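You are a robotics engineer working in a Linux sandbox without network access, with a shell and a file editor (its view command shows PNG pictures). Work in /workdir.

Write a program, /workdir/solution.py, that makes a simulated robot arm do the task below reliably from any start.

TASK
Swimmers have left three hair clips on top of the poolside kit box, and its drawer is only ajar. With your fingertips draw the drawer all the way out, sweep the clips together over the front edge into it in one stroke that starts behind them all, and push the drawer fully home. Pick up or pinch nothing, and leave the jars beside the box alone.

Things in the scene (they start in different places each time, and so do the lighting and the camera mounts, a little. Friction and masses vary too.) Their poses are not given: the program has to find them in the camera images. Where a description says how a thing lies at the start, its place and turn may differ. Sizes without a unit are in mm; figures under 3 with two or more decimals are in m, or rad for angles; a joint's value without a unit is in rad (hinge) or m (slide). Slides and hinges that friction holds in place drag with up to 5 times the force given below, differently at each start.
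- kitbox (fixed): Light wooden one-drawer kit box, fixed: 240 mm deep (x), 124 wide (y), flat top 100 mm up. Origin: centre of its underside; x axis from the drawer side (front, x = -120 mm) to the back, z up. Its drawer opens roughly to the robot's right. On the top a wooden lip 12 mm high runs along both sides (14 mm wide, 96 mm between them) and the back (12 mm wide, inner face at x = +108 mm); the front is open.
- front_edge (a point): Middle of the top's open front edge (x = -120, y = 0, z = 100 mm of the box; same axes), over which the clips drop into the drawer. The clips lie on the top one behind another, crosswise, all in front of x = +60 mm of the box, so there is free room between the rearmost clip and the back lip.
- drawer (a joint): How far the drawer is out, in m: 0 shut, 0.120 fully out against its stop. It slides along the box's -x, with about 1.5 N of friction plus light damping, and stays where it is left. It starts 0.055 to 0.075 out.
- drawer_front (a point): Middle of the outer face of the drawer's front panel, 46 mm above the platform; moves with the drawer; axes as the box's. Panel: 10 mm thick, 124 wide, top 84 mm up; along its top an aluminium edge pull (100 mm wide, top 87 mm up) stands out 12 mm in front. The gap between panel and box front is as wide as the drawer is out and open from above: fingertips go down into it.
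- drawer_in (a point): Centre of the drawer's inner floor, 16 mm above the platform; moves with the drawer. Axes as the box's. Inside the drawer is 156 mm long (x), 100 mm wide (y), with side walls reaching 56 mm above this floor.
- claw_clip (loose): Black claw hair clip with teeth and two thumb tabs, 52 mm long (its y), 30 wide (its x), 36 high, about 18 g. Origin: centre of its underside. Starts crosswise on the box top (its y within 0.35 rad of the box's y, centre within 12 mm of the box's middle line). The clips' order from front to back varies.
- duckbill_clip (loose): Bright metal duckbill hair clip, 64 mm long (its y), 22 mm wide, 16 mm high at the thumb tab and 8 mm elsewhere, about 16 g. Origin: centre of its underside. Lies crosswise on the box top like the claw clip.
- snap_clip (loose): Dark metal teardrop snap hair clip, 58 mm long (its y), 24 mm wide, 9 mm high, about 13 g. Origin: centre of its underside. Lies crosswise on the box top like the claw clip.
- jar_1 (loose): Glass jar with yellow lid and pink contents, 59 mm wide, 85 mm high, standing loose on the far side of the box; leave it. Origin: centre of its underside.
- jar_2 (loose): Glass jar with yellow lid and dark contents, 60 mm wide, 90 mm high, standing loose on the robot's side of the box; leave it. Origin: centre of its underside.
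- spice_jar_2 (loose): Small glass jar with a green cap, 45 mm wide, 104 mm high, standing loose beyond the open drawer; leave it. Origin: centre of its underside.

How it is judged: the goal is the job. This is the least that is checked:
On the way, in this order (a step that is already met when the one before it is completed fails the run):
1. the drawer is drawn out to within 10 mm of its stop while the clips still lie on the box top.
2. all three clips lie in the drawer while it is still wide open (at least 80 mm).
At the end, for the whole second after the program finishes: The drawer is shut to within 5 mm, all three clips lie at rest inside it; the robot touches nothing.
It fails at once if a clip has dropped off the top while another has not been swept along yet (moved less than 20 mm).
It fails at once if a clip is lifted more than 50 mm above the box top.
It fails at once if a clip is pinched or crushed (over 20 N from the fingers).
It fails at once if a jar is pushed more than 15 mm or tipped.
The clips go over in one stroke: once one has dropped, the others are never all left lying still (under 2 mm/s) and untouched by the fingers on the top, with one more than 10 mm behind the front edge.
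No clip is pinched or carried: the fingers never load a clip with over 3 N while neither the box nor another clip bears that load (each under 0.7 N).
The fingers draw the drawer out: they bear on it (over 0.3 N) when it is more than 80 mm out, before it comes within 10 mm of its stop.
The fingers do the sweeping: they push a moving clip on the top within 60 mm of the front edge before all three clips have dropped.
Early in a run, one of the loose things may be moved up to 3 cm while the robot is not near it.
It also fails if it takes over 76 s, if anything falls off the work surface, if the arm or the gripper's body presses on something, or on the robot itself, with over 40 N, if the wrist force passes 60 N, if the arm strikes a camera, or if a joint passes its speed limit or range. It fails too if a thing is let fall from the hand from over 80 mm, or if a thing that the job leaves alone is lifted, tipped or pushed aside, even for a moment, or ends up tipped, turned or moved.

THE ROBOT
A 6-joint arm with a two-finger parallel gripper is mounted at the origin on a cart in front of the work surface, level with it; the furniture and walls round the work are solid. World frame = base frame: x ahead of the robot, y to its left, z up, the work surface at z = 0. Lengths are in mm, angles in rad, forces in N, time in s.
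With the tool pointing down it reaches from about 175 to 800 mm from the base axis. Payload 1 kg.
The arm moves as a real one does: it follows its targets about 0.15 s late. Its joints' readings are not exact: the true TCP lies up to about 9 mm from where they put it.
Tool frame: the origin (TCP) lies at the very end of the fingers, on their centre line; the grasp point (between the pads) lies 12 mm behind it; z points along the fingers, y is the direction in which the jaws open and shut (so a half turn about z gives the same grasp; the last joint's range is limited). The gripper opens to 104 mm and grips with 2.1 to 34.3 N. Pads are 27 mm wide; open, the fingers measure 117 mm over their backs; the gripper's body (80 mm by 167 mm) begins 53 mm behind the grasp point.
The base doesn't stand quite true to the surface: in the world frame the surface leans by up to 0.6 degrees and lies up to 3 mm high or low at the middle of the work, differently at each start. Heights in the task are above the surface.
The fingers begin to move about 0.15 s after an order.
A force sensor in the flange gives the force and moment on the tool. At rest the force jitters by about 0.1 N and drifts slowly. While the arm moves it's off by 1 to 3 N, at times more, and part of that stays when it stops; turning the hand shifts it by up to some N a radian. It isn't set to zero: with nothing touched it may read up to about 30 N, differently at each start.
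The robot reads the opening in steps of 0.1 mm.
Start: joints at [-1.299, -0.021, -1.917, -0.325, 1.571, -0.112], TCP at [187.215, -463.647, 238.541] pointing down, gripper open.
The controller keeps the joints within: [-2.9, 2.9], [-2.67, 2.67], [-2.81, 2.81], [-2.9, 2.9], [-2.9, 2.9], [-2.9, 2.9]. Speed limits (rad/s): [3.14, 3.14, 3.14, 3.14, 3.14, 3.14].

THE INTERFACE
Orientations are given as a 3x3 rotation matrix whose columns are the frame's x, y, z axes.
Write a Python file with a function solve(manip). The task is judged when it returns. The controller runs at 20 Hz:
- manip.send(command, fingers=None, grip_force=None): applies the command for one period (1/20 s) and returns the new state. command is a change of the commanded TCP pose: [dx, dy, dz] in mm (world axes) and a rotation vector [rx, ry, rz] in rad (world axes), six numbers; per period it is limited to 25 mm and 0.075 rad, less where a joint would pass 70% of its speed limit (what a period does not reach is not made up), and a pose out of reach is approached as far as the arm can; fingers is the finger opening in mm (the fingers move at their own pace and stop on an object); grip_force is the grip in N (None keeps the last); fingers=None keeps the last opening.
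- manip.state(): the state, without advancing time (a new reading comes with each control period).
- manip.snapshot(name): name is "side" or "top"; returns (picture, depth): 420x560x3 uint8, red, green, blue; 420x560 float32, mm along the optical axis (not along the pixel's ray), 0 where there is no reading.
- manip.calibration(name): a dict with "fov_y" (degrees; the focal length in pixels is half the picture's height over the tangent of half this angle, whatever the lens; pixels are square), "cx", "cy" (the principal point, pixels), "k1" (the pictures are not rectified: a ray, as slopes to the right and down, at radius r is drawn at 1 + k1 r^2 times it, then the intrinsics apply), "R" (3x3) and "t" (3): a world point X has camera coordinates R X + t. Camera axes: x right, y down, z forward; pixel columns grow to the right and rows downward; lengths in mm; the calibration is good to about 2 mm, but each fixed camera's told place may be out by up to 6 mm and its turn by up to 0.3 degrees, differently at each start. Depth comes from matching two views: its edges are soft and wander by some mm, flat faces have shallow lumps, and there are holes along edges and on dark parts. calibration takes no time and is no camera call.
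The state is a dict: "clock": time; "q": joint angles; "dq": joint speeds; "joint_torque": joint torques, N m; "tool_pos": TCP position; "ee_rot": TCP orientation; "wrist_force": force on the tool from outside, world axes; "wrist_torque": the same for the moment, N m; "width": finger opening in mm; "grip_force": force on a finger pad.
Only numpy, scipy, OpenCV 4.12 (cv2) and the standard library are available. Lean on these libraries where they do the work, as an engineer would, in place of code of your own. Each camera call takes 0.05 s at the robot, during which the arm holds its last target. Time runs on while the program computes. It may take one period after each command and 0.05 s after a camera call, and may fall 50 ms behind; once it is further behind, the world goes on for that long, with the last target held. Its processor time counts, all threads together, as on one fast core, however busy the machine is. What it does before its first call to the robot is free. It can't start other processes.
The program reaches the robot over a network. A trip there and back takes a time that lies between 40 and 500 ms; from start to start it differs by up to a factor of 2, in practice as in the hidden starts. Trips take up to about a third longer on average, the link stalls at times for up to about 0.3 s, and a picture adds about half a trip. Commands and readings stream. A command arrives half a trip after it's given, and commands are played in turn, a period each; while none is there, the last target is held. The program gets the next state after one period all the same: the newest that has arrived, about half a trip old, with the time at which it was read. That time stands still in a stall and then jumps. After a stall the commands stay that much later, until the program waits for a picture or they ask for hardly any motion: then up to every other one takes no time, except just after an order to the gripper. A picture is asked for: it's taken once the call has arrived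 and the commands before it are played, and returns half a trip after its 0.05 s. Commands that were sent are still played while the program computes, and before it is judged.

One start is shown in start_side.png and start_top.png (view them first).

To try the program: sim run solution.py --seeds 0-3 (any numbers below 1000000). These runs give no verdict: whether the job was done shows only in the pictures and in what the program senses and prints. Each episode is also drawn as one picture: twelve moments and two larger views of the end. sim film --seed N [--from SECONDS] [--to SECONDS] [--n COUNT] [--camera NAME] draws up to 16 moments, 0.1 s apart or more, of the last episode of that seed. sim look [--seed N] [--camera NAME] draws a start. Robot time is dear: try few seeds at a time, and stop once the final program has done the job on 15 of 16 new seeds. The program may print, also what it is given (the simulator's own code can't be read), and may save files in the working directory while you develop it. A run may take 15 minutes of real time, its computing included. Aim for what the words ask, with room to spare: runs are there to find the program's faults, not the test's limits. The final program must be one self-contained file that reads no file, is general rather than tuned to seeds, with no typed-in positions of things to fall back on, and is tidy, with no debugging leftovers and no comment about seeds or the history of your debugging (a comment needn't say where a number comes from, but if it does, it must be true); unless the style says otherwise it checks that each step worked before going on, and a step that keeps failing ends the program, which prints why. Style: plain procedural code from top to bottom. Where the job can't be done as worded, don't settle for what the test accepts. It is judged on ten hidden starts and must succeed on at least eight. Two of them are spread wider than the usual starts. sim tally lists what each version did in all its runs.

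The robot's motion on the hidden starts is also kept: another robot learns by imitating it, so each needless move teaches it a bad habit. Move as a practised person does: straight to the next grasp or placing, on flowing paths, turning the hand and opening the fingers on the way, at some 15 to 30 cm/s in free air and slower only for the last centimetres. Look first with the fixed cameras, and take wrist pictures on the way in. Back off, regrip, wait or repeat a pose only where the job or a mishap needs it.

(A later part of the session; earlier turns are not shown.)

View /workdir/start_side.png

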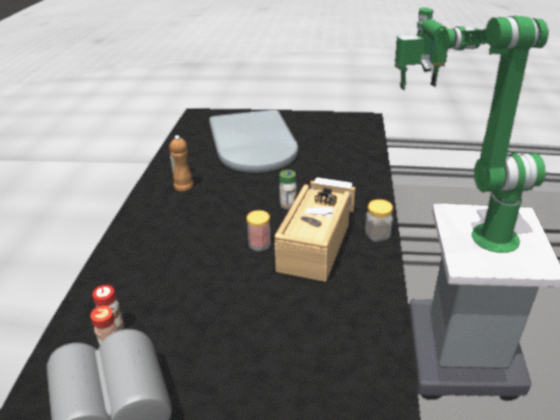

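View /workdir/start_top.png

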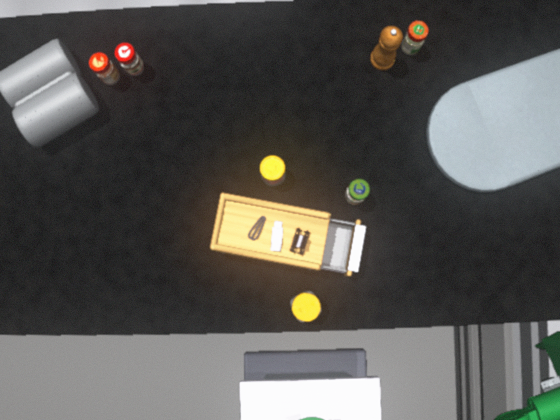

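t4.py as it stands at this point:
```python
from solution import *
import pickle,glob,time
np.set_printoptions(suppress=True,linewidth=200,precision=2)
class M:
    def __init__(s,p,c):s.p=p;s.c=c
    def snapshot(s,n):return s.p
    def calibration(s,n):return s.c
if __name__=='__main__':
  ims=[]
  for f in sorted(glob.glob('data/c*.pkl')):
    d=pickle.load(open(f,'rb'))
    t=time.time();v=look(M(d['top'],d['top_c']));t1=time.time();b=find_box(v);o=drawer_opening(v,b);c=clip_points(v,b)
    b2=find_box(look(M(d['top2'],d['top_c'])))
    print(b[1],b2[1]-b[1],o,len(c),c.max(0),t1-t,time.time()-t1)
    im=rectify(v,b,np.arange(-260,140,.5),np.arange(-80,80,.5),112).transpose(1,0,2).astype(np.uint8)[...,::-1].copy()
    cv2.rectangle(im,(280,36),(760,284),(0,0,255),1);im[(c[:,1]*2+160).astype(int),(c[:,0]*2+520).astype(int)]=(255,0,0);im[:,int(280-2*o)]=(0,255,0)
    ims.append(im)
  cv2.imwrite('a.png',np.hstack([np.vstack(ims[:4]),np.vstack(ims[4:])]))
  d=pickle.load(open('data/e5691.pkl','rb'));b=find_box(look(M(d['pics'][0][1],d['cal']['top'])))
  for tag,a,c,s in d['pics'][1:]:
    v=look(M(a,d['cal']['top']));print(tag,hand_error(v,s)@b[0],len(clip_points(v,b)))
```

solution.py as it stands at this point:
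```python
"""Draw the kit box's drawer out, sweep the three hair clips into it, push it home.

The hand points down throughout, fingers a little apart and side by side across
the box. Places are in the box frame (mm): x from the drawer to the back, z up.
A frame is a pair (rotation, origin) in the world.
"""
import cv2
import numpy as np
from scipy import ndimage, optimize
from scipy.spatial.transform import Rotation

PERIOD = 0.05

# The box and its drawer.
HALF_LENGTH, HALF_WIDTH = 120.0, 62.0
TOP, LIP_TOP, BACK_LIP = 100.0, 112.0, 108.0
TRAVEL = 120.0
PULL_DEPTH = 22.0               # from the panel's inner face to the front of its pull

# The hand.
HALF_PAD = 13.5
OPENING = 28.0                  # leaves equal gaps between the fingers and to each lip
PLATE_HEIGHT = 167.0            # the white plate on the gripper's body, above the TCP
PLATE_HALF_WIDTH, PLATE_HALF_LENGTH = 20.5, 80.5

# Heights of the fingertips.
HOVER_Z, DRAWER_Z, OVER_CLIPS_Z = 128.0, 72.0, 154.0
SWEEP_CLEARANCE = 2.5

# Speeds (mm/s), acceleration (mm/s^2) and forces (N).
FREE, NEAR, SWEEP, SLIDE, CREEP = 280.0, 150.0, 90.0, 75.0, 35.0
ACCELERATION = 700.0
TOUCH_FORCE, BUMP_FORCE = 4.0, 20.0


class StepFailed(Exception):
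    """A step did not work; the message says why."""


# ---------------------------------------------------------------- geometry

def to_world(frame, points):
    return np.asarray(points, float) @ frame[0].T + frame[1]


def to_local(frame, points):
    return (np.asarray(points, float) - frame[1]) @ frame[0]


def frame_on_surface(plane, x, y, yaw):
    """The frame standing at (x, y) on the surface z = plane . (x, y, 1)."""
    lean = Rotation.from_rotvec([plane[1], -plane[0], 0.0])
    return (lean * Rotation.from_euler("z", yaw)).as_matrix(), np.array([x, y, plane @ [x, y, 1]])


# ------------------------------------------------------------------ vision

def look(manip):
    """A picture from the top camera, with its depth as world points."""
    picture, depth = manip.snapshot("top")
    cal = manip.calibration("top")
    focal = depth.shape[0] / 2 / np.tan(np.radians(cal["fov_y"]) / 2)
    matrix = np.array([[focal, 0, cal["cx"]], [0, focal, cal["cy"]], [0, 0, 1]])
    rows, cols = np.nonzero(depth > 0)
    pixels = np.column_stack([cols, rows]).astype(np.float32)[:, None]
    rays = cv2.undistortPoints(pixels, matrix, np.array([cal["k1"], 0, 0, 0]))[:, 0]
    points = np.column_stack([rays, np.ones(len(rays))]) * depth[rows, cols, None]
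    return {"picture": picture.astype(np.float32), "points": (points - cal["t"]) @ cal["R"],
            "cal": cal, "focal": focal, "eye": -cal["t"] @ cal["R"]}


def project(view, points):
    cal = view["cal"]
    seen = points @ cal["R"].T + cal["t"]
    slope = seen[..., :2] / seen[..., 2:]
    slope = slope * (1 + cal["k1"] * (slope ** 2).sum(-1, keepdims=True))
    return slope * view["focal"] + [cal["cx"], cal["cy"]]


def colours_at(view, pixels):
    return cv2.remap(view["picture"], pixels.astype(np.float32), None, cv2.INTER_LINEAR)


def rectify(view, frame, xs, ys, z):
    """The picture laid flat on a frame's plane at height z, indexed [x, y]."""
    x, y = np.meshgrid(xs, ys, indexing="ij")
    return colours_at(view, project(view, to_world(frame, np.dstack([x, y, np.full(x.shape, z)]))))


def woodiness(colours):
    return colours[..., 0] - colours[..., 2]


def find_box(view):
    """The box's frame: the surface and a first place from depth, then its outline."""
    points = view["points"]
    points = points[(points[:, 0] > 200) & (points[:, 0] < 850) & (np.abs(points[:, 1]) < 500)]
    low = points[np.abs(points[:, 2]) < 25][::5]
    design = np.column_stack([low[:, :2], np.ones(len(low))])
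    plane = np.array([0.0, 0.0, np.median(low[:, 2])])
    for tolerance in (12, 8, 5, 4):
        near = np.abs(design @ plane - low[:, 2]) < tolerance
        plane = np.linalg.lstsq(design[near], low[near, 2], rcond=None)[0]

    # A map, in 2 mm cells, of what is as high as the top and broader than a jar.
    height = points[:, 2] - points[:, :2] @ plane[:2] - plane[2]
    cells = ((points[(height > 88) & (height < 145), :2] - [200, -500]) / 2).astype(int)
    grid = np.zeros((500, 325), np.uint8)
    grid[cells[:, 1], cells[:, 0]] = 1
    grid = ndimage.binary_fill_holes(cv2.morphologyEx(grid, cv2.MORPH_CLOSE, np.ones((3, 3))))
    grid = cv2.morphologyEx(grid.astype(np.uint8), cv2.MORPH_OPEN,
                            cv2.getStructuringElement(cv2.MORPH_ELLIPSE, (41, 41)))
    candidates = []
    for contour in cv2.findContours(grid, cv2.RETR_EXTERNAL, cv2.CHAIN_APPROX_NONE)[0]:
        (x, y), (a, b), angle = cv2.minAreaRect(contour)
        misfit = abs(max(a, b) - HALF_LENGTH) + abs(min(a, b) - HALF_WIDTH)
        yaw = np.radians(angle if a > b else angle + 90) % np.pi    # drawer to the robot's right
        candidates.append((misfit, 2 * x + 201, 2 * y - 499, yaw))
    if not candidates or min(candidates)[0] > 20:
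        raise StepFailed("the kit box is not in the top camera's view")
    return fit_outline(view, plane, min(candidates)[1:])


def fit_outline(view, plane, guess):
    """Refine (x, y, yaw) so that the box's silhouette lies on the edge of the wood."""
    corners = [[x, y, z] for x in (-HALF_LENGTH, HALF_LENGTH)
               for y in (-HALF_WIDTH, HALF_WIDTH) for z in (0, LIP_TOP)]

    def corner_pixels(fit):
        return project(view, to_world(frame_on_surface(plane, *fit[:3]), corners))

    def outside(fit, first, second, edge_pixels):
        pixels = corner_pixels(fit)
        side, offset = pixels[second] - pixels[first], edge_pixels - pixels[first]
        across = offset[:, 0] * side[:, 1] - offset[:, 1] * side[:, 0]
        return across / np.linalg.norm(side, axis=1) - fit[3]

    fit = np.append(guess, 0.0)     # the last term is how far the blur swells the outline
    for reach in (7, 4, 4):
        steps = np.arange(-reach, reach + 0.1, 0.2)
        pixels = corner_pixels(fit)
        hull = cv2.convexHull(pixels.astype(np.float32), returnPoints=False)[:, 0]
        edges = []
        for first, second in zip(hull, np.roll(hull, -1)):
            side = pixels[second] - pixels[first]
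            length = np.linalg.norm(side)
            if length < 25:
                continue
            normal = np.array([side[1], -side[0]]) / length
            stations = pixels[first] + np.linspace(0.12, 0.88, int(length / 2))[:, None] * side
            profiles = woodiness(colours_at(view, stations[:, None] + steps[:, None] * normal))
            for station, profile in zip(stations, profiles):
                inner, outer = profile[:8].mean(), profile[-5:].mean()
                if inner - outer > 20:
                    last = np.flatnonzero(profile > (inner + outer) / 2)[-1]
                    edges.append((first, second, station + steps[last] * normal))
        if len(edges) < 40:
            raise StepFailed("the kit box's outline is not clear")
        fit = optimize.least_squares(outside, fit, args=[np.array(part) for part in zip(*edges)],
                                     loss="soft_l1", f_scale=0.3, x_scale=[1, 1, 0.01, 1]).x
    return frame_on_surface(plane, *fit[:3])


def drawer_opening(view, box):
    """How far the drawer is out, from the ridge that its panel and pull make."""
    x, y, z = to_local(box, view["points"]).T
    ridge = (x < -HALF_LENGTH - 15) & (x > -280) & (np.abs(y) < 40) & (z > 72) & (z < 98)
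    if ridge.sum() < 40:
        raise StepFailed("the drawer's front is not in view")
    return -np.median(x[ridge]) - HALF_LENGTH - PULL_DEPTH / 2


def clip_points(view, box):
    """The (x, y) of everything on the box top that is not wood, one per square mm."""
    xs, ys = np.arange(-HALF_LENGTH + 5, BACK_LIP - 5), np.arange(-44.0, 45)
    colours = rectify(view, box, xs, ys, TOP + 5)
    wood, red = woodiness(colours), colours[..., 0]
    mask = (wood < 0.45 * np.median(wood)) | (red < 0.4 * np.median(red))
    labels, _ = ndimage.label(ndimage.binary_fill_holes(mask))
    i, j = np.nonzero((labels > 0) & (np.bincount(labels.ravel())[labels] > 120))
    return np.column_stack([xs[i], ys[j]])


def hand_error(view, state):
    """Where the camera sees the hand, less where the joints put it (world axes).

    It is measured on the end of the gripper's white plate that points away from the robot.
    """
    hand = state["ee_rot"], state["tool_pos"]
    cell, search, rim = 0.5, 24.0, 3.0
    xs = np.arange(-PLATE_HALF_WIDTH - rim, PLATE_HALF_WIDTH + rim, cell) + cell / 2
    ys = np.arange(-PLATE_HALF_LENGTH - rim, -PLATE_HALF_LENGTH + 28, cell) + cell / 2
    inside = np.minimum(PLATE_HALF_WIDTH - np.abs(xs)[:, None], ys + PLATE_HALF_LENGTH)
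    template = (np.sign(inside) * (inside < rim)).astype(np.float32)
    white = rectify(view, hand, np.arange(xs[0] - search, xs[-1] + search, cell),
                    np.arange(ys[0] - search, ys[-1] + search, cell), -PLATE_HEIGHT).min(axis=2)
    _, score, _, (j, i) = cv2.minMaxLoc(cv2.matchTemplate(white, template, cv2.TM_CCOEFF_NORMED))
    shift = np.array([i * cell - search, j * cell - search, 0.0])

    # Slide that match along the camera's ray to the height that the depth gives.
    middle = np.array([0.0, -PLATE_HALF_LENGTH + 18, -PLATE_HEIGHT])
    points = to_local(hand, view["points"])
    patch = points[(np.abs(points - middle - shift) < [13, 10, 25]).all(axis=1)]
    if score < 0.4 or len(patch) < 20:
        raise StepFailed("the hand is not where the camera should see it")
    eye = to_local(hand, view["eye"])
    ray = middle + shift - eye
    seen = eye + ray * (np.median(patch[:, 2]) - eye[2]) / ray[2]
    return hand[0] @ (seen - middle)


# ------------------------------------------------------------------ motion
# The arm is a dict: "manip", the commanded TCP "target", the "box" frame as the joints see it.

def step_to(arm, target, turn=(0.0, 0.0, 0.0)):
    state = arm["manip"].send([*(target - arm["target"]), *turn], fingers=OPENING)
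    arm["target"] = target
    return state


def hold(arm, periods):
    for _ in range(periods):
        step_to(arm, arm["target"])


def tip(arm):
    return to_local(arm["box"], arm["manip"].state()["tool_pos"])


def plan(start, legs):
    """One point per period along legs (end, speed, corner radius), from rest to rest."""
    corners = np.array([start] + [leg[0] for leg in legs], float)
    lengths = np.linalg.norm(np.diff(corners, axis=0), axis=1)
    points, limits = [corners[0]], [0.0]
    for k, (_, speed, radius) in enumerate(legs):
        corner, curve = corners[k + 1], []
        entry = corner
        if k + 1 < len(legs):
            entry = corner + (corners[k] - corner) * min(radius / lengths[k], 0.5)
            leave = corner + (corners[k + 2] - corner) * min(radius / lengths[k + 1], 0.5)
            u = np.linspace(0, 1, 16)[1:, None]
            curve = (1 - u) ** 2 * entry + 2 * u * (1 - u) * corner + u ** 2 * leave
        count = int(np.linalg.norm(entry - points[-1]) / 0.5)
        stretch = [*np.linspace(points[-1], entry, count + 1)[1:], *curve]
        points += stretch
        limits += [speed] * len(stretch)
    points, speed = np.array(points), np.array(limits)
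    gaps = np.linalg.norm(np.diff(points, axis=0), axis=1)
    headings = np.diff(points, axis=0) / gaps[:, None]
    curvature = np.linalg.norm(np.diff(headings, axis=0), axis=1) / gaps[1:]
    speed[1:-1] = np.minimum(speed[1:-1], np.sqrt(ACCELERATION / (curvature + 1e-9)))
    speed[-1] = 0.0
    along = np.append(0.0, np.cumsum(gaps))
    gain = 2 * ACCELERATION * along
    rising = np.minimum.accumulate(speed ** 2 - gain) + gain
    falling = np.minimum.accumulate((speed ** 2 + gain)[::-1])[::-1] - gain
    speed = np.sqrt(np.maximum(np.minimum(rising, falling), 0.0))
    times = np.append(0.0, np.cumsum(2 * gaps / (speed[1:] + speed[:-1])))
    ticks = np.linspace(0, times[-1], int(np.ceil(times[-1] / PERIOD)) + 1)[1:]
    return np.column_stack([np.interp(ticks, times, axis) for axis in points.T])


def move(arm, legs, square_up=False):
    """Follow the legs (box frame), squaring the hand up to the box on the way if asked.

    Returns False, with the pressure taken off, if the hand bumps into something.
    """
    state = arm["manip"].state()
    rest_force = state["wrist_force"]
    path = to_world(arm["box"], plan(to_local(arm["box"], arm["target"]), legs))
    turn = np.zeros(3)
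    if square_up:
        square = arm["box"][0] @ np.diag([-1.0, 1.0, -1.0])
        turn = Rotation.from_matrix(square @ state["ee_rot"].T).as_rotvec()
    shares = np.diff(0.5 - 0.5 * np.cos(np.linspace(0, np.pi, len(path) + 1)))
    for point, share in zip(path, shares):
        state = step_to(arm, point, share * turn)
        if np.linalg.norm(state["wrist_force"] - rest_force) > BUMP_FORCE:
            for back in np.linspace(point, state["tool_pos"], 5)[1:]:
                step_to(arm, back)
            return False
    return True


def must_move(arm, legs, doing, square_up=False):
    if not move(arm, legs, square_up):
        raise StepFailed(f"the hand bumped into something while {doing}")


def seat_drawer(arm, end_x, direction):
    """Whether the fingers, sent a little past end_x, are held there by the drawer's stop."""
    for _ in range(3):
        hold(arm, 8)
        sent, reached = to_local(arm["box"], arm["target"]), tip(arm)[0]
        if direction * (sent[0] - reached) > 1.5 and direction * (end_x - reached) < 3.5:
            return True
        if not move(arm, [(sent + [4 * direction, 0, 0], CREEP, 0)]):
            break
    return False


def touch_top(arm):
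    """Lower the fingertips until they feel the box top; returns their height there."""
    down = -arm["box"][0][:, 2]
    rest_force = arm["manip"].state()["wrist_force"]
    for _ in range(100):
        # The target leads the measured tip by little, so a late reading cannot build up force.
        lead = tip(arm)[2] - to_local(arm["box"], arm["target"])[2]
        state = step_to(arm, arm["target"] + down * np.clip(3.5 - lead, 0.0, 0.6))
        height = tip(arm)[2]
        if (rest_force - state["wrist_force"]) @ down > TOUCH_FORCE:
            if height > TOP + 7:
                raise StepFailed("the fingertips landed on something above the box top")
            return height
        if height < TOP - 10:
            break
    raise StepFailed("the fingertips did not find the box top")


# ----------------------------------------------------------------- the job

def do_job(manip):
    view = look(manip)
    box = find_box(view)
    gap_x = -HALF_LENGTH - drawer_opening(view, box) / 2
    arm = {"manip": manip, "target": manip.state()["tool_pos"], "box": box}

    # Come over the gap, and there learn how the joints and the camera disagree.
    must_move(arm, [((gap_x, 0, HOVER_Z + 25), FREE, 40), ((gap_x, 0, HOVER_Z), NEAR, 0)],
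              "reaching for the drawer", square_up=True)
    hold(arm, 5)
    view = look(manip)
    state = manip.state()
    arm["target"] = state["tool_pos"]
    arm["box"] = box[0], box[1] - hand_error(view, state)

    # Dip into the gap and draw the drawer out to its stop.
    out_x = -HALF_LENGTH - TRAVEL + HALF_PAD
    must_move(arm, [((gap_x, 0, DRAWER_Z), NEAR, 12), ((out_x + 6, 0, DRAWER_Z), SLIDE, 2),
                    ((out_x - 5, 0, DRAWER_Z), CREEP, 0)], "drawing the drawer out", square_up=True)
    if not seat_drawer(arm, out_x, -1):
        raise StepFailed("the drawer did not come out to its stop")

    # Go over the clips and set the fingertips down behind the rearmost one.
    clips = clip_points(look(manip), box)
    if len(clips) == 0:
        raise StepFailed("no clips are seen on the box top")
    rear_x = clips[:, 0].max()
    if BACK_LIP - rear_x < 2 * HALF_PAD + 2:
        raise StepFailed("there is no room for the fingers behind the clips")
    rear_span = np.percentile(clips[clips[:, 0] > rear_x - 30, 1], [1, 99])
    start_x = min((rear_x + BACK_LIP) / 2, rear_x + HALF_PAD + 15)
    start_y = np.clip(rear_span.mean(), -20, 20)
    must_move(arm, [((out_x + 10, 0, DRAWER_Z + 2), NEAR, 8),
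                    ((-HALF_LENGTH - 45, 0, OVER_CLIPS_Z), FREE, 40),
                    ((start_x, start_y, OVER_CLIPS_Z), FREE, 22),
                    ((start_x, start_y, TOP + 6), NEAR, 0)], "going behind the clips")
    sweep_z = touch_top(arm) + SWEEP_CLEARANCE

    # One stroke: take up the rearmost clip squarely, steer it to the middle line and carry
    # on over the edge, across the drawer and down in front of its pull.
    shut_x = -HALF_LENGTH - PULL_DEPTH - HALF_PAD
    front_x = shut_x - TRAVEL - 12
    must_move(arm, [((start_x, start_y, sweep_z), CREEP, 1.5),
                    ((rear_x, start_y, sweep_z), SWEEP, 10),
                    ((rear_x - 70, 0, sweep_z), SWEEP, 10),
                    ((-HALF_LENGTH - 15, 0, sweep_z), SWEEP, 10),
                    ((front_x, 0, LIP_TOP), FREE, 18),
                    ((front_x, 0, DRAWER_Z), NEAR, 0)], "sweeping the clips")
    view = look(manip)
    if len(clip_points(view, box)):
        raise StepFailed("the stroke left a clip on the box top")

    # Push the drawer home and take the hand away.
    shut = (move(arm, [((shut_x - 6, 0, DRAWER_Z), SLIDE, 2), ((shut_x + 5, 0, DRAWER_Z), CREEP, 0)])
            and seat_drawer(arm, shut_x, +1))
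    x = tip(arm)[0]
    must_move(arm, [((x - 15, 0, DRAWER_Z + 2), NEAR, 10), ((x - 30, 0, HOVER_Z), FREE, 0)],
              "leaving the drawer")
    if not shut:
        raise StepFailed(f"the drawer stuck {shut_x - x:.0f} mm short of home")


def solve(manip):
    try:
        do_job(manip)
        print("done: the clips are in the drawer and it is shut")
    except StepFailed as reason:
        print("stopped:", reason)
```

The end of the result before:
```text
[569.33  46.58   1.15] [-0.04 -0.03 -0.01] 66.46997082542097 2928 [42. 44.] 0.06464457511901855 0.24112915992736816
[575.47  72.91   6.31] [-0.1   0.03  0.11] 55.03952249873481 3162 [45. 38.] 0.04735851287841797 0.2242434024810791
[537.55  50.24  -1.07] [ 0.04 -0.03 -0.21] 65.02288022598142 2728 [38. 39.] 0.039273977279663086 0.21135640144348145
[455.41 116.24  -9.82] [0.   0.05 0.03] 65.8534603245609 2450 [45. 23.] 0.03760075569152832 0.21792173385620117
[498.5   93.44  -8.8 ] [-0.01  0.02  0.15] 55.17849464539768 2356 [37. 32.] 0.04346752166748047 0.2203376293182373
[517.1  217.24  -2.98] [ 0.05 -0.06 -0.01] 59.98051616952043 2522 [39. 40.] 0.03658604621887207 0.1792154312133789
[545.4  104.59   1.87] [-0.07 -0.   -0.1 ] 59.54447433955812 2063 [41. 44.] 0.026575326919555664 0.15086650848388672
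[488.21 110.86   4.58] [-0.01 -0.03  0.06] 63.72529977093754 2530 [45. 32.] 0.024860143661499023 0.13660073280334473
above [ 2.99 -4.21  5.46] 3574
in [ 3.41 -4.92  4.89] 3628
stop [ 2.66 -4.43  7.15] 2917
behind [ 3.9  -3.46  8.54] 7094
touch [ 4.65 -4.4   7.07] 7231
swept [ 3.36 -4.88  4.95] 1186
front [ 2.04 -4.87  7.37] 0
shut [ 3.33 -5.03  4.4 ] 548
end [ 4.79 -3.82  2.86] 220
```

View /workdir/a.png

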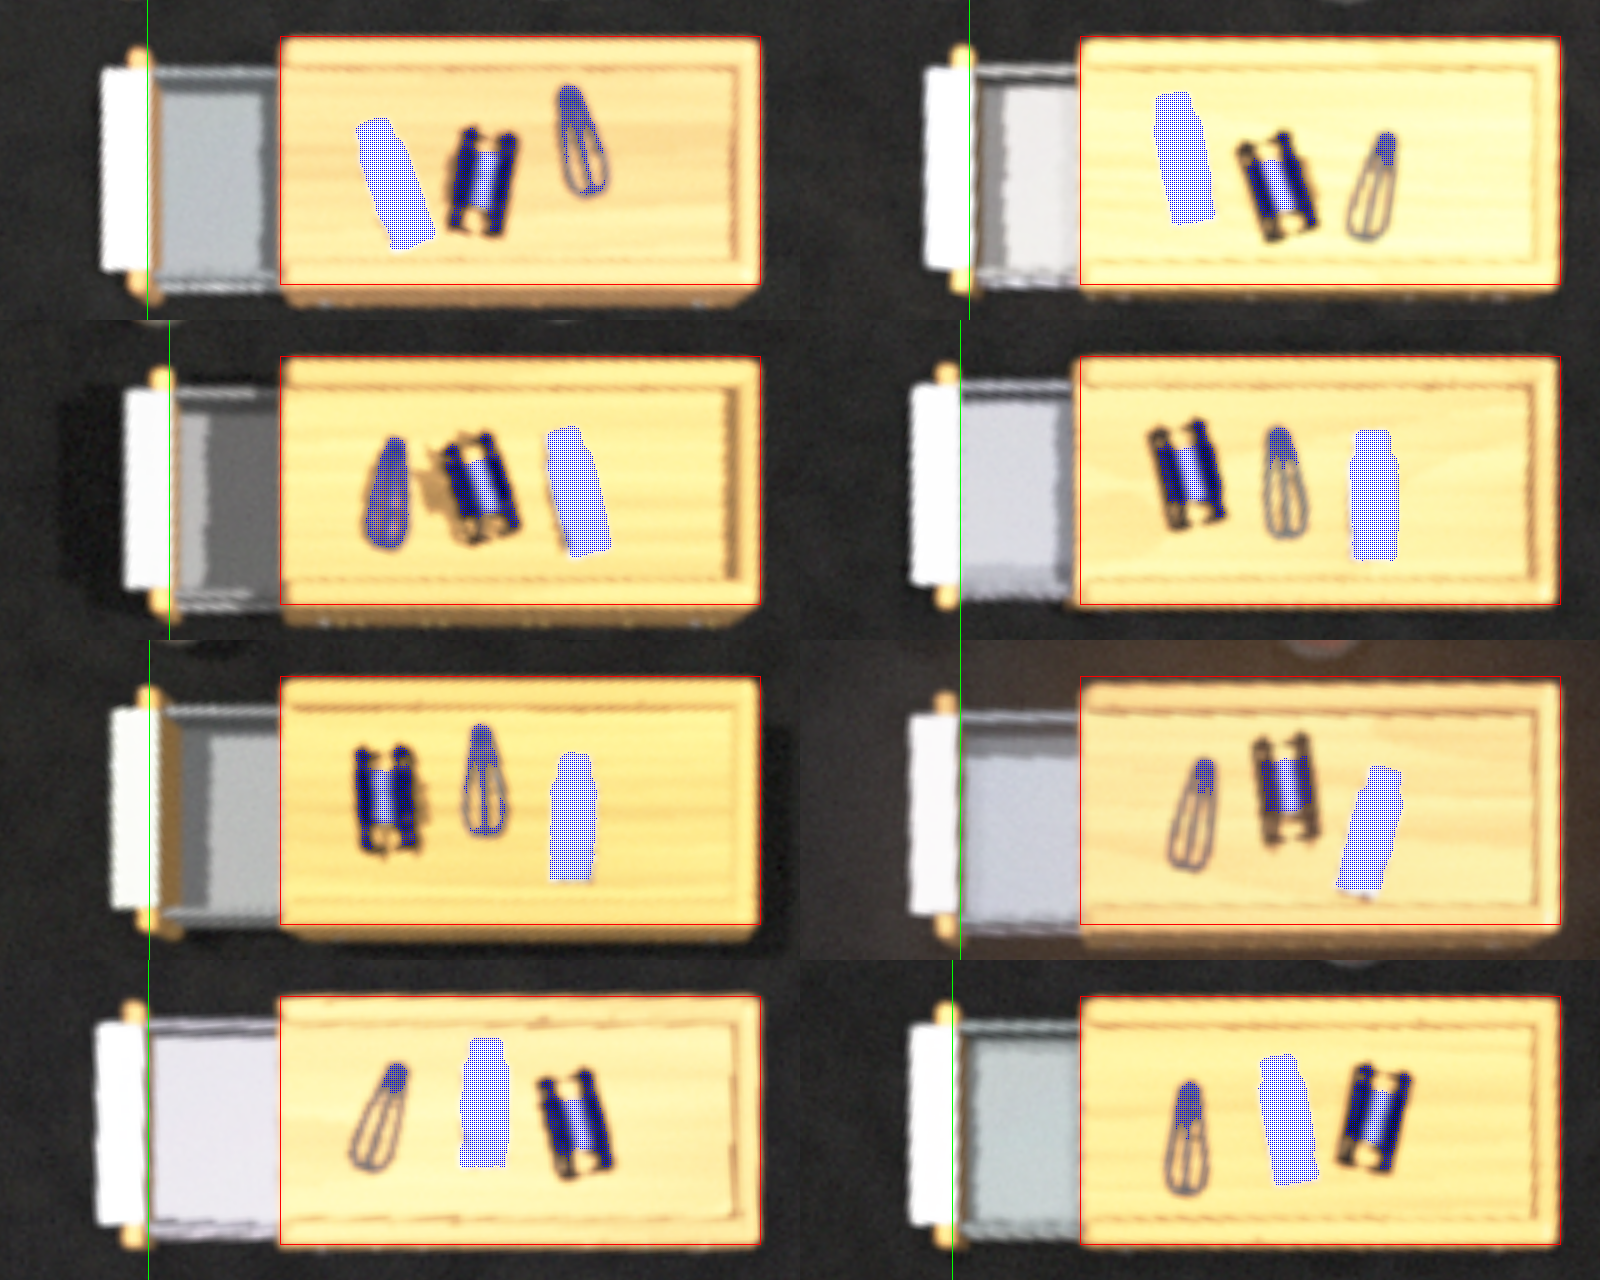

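```bash
cd /workdir; python3 - <<'E'
s=open('solution.py').read()
a=s.index("    mask = (wood < 0.45");b=s.index("    return np.column_stack([xs[i], ys[j]])")
s=s[:a]+'''    grey = wood < 0.45 * np.median(wood)
    wire = red < 0.82 * ndimage.grey_closing(red, 9, mode="nearest")    # thin and dark
    labels, count = ndimage.label(ndimage.binary_fill_holes(grey | wire))
    greyness = np.bincount(labels[grey], minlength=count + 1)
    i, j = np.nonzero((greyness[labels] > 30) & (np.bincount(labels.ravel())[labels] > 200))
'''+s[b:]
s=s.replace("20.5, 80.5","21.3, 81.0")
s=s.replace("start_x = min((rear_x + BACK_LIP) / 2, rear_x + HALF_PAD + 15)","start_x = (max(rear_x, CLIPS_LIMIT) + BACK_LIP) / 2")
s=s.replace("TRAVEL = 120.0\n","CLIPS_LIMIT = 60.0              # the clips are left in front of this x\nTRAVEL = 120.0\n")
open('solution.py','w').write(s)
E
python3 t4.py | tail -9
cat > tail.txt <<'E'

import pickle
_solve=solve
class Proxy:
    def __init__(s,m): s.m=m;s.log=[];s.pics=[];s.ev=[]
    def send(s,c,**k):
        r=s.m.send(c,**k);s.log.append((np.array(c),r));return r
    def state(s): return s.m.state()
    def calibration(s,n): return s.m.calibration(n)
    def snapshot(s,n):
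        p=s.m.snapshot(n);s.pics.append((p,s.m.state(),len(s.log)));return p
def _wrap(name,px,fmt):
    f=globals()[name]
    def g(*a,**k):
        r=f(*a,**k);px.ev.append((name,len(px.log),r));print('%5.2f'%px.state()['clock'],name,fmt(a,r));return r
    globals()[name]=g
def solve(m):
    np.set_printoptions(suppress=True,precision=1)
    px=Proxy(m)
    _wrap('find_box',px,lambda a,r:(r[1],round(float(np.arctan2(r[0][1,0],r[0][0,0])),2)))
    _wrap('hand_error',px,lambda a,r:r)
    _wrap('clip_points',px,lambda a,r:(len(r),r.min(0),r.max(0)) if len(r) else 0)
    _wrap('seat_drawer',px,lambda a,r:(r,'miss %.1f'%(tip(a[0])[0]-a[1]),'sent %.1f'%(to_local(a[0]['box'],a[0]['target'])[0]-a[1])))
    _wrap('touch_top',px,lambda a,r:round(r,1))
    _solve(px)
    px.snapshot('top')
    pickle.dump(dict(log=px.log,pics=px.pics,ev=px.ev,cal=m.calibration('top')),open('runs/r%d.pkl'%int(px.ev[0][2][1][0]*100),'wb'))
E
cat > sheet.py <<'E'
from t4 import *
import sys,os
fs=sorted(glob.glob('runs/*.pkl'),key=os.path.getmtime)[-int(sys.argv[1]):];rows=[]
for f in fs:
    d=pickle.load(open(f,'rb'));b=d['ev'][0][2];row=[]
    for k in (0,2,3,-1):
        p,s,i=d['pics'][min(k,len(d['pics'])-1)];v=look(M(p,d['cal']))
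        im=rectify(v,b,np.arange(-280,130,1/1.2),np.arange(-80,80,1/1.2),100).transpose(1,0,2).astype(np.uint8)[...,::-1].copy()
        if k==2:
            c=clip_points(v,b);im[((c[:,1]+80)*1.2).astype(int),((c[:,0]+280)*1.2).astype(int),0]=255
        if k==3:
            q=to_local(b,v['points']);m=(q[:,0]<-132)&(q[:,0]>-215)&(abs(q[:,1])<38);cv2.putText(im,'pile %.0f'%np.percentile(q[m,2],99),(300,30),0,.6,(0,0,255),2)
        if k==0: cv2.putText(im,'%.1f'%b[1][0],(5,18),0,.6,(0,255,255),2)
        row.append(im)
    rows.append(np.hstack(row))
cv2.imwrite('a.png',np.vstack(rows))
E
mkdir -p runs; cat solution.py tail.txt > dbg.py; sim run dbg.py --seeds 1-4; cp a.png b.png; python3 sheet.py 4
```

View /workdir/a.png

View /workdir/b.png

```text
above [ 2.99 -3.71  5.46] 4262
in [ 3.41 -4.92  4.89] 4328
stop [ 2.66 -3.93  7.15] 3603
behind [ 3.9  -2.96  8.54] 7323
touch [ 4.65 -3.9   7.07] 7456
swept [ 3.36 -4.38  4.95] 1282
front [ 2.04 -4.37  7.37] 0
shut [ 3.33 -5.03  4.39] 559
end [ 4.8  -3.32  2.86] 220
seed 1: ran (18.27 s, 0.07 s of it while the program computed)
  peaks (forces smoothed over 0.04 s; joint_speed as a share of its limit): {'wrist_N': 25.37, 'joint_speed': 0.27}
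  printed:
     0.26 find_box (array([537.5,  50.2,  -1.1]), 1.88)
     3.37 hand_error [-3.3  8.8  7.7]
     5.56 seat_drawer (True, 'miss 0.8', 'sent -5.0')
     5.88 clip_points (3141, array([-82., -38.]), array([38., 39.]))
     9.08 touch_top 102.1
    13.31 clip_points 0
    15.81 seat_drawer (True, 'miss 0.8', 'sent 5.0')
    done: the clips are in the drawer and it is shut
seed 2: ran (18.5 s, 0.07 s of it while the program computed)
  peaks (forces smoothed over 0.04 s; joint_speed as a share of its limit): {'wrist_N': 21.5, 'joint_speed': 0.33}
  printed:
     0.32 find_box (array([575.5,  72.9,   6.3]), 1.28)
     3.30 hand_error [ 4.8  3.3 12.2]
     5.53 seat_drawer (True, 'miss 0.5', 'sent -5.0')
     5.83 clip_points (3579, array([-77., -27.]), array([45., 38.]))
     9.30 touch_top 98.6
    13.54 clip_points 0
    16.05 seat_drawer (True, 'miss 0.3', 'sent 5.0')
    done: the clips are in the drawer and it is shut
seed 3: ran (10.39 s, 0.07 s of it while the program computed)
  peaks (forces smoothed over 0.04 s; joint_speed as a share of its limit): {'wrist_N': 19.15, 'joint_speed': 0.28}
  printed:
     0.32 find_box (array([455.4, 116.2,  -9.8]), 1.63)
     3.37 hand_error [ 2.3 -2.9  6.3]
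     5.53 seat_drawer (True, 'miss 1.1', 'sent -5.0')
     5.88 clip_points (2550, array([-30., -41.]), array([47., 30.]))
    stopped: the fingertips landed on something above the box top
seed 4: ran (19.0 s, 0.12 s of it while the program computed)
  peaks (forces smoothed over 0.04 s; joint_speed as a share of its limit): {'wrist_N': 19.9, 'joint_speed': 0.35}
  printed:
     0.31 find_box (array([517.1, 217.2,  -3. ]), 1.27)
     3.67 hand_error [-4.1  4.3  1.5]
     5.92 seat_drawer (True, 'miss 1.3', 'sent -5.0')
     6.23 clip_points (3361, array([-85., -32.]), array([39., 40.]))
     9.74 touch_top 100.4
    13.99 clip_points 0
    16.49 seat_drawer (True, 'miss -1.7', 'sent 5.0')
    done: the clips are in the drawer and it is shut
seed 1 drawn, picture: /workdir/pics/film_13_1.png
seed 2 drawn, picture: /workdir/pics/film_13_2.png
seed 3 drawn, picture: /workdir/pics/film_13_3.png
seed 4 drawn, picture: /workdir/pics/film_13_4.png
4 run
```

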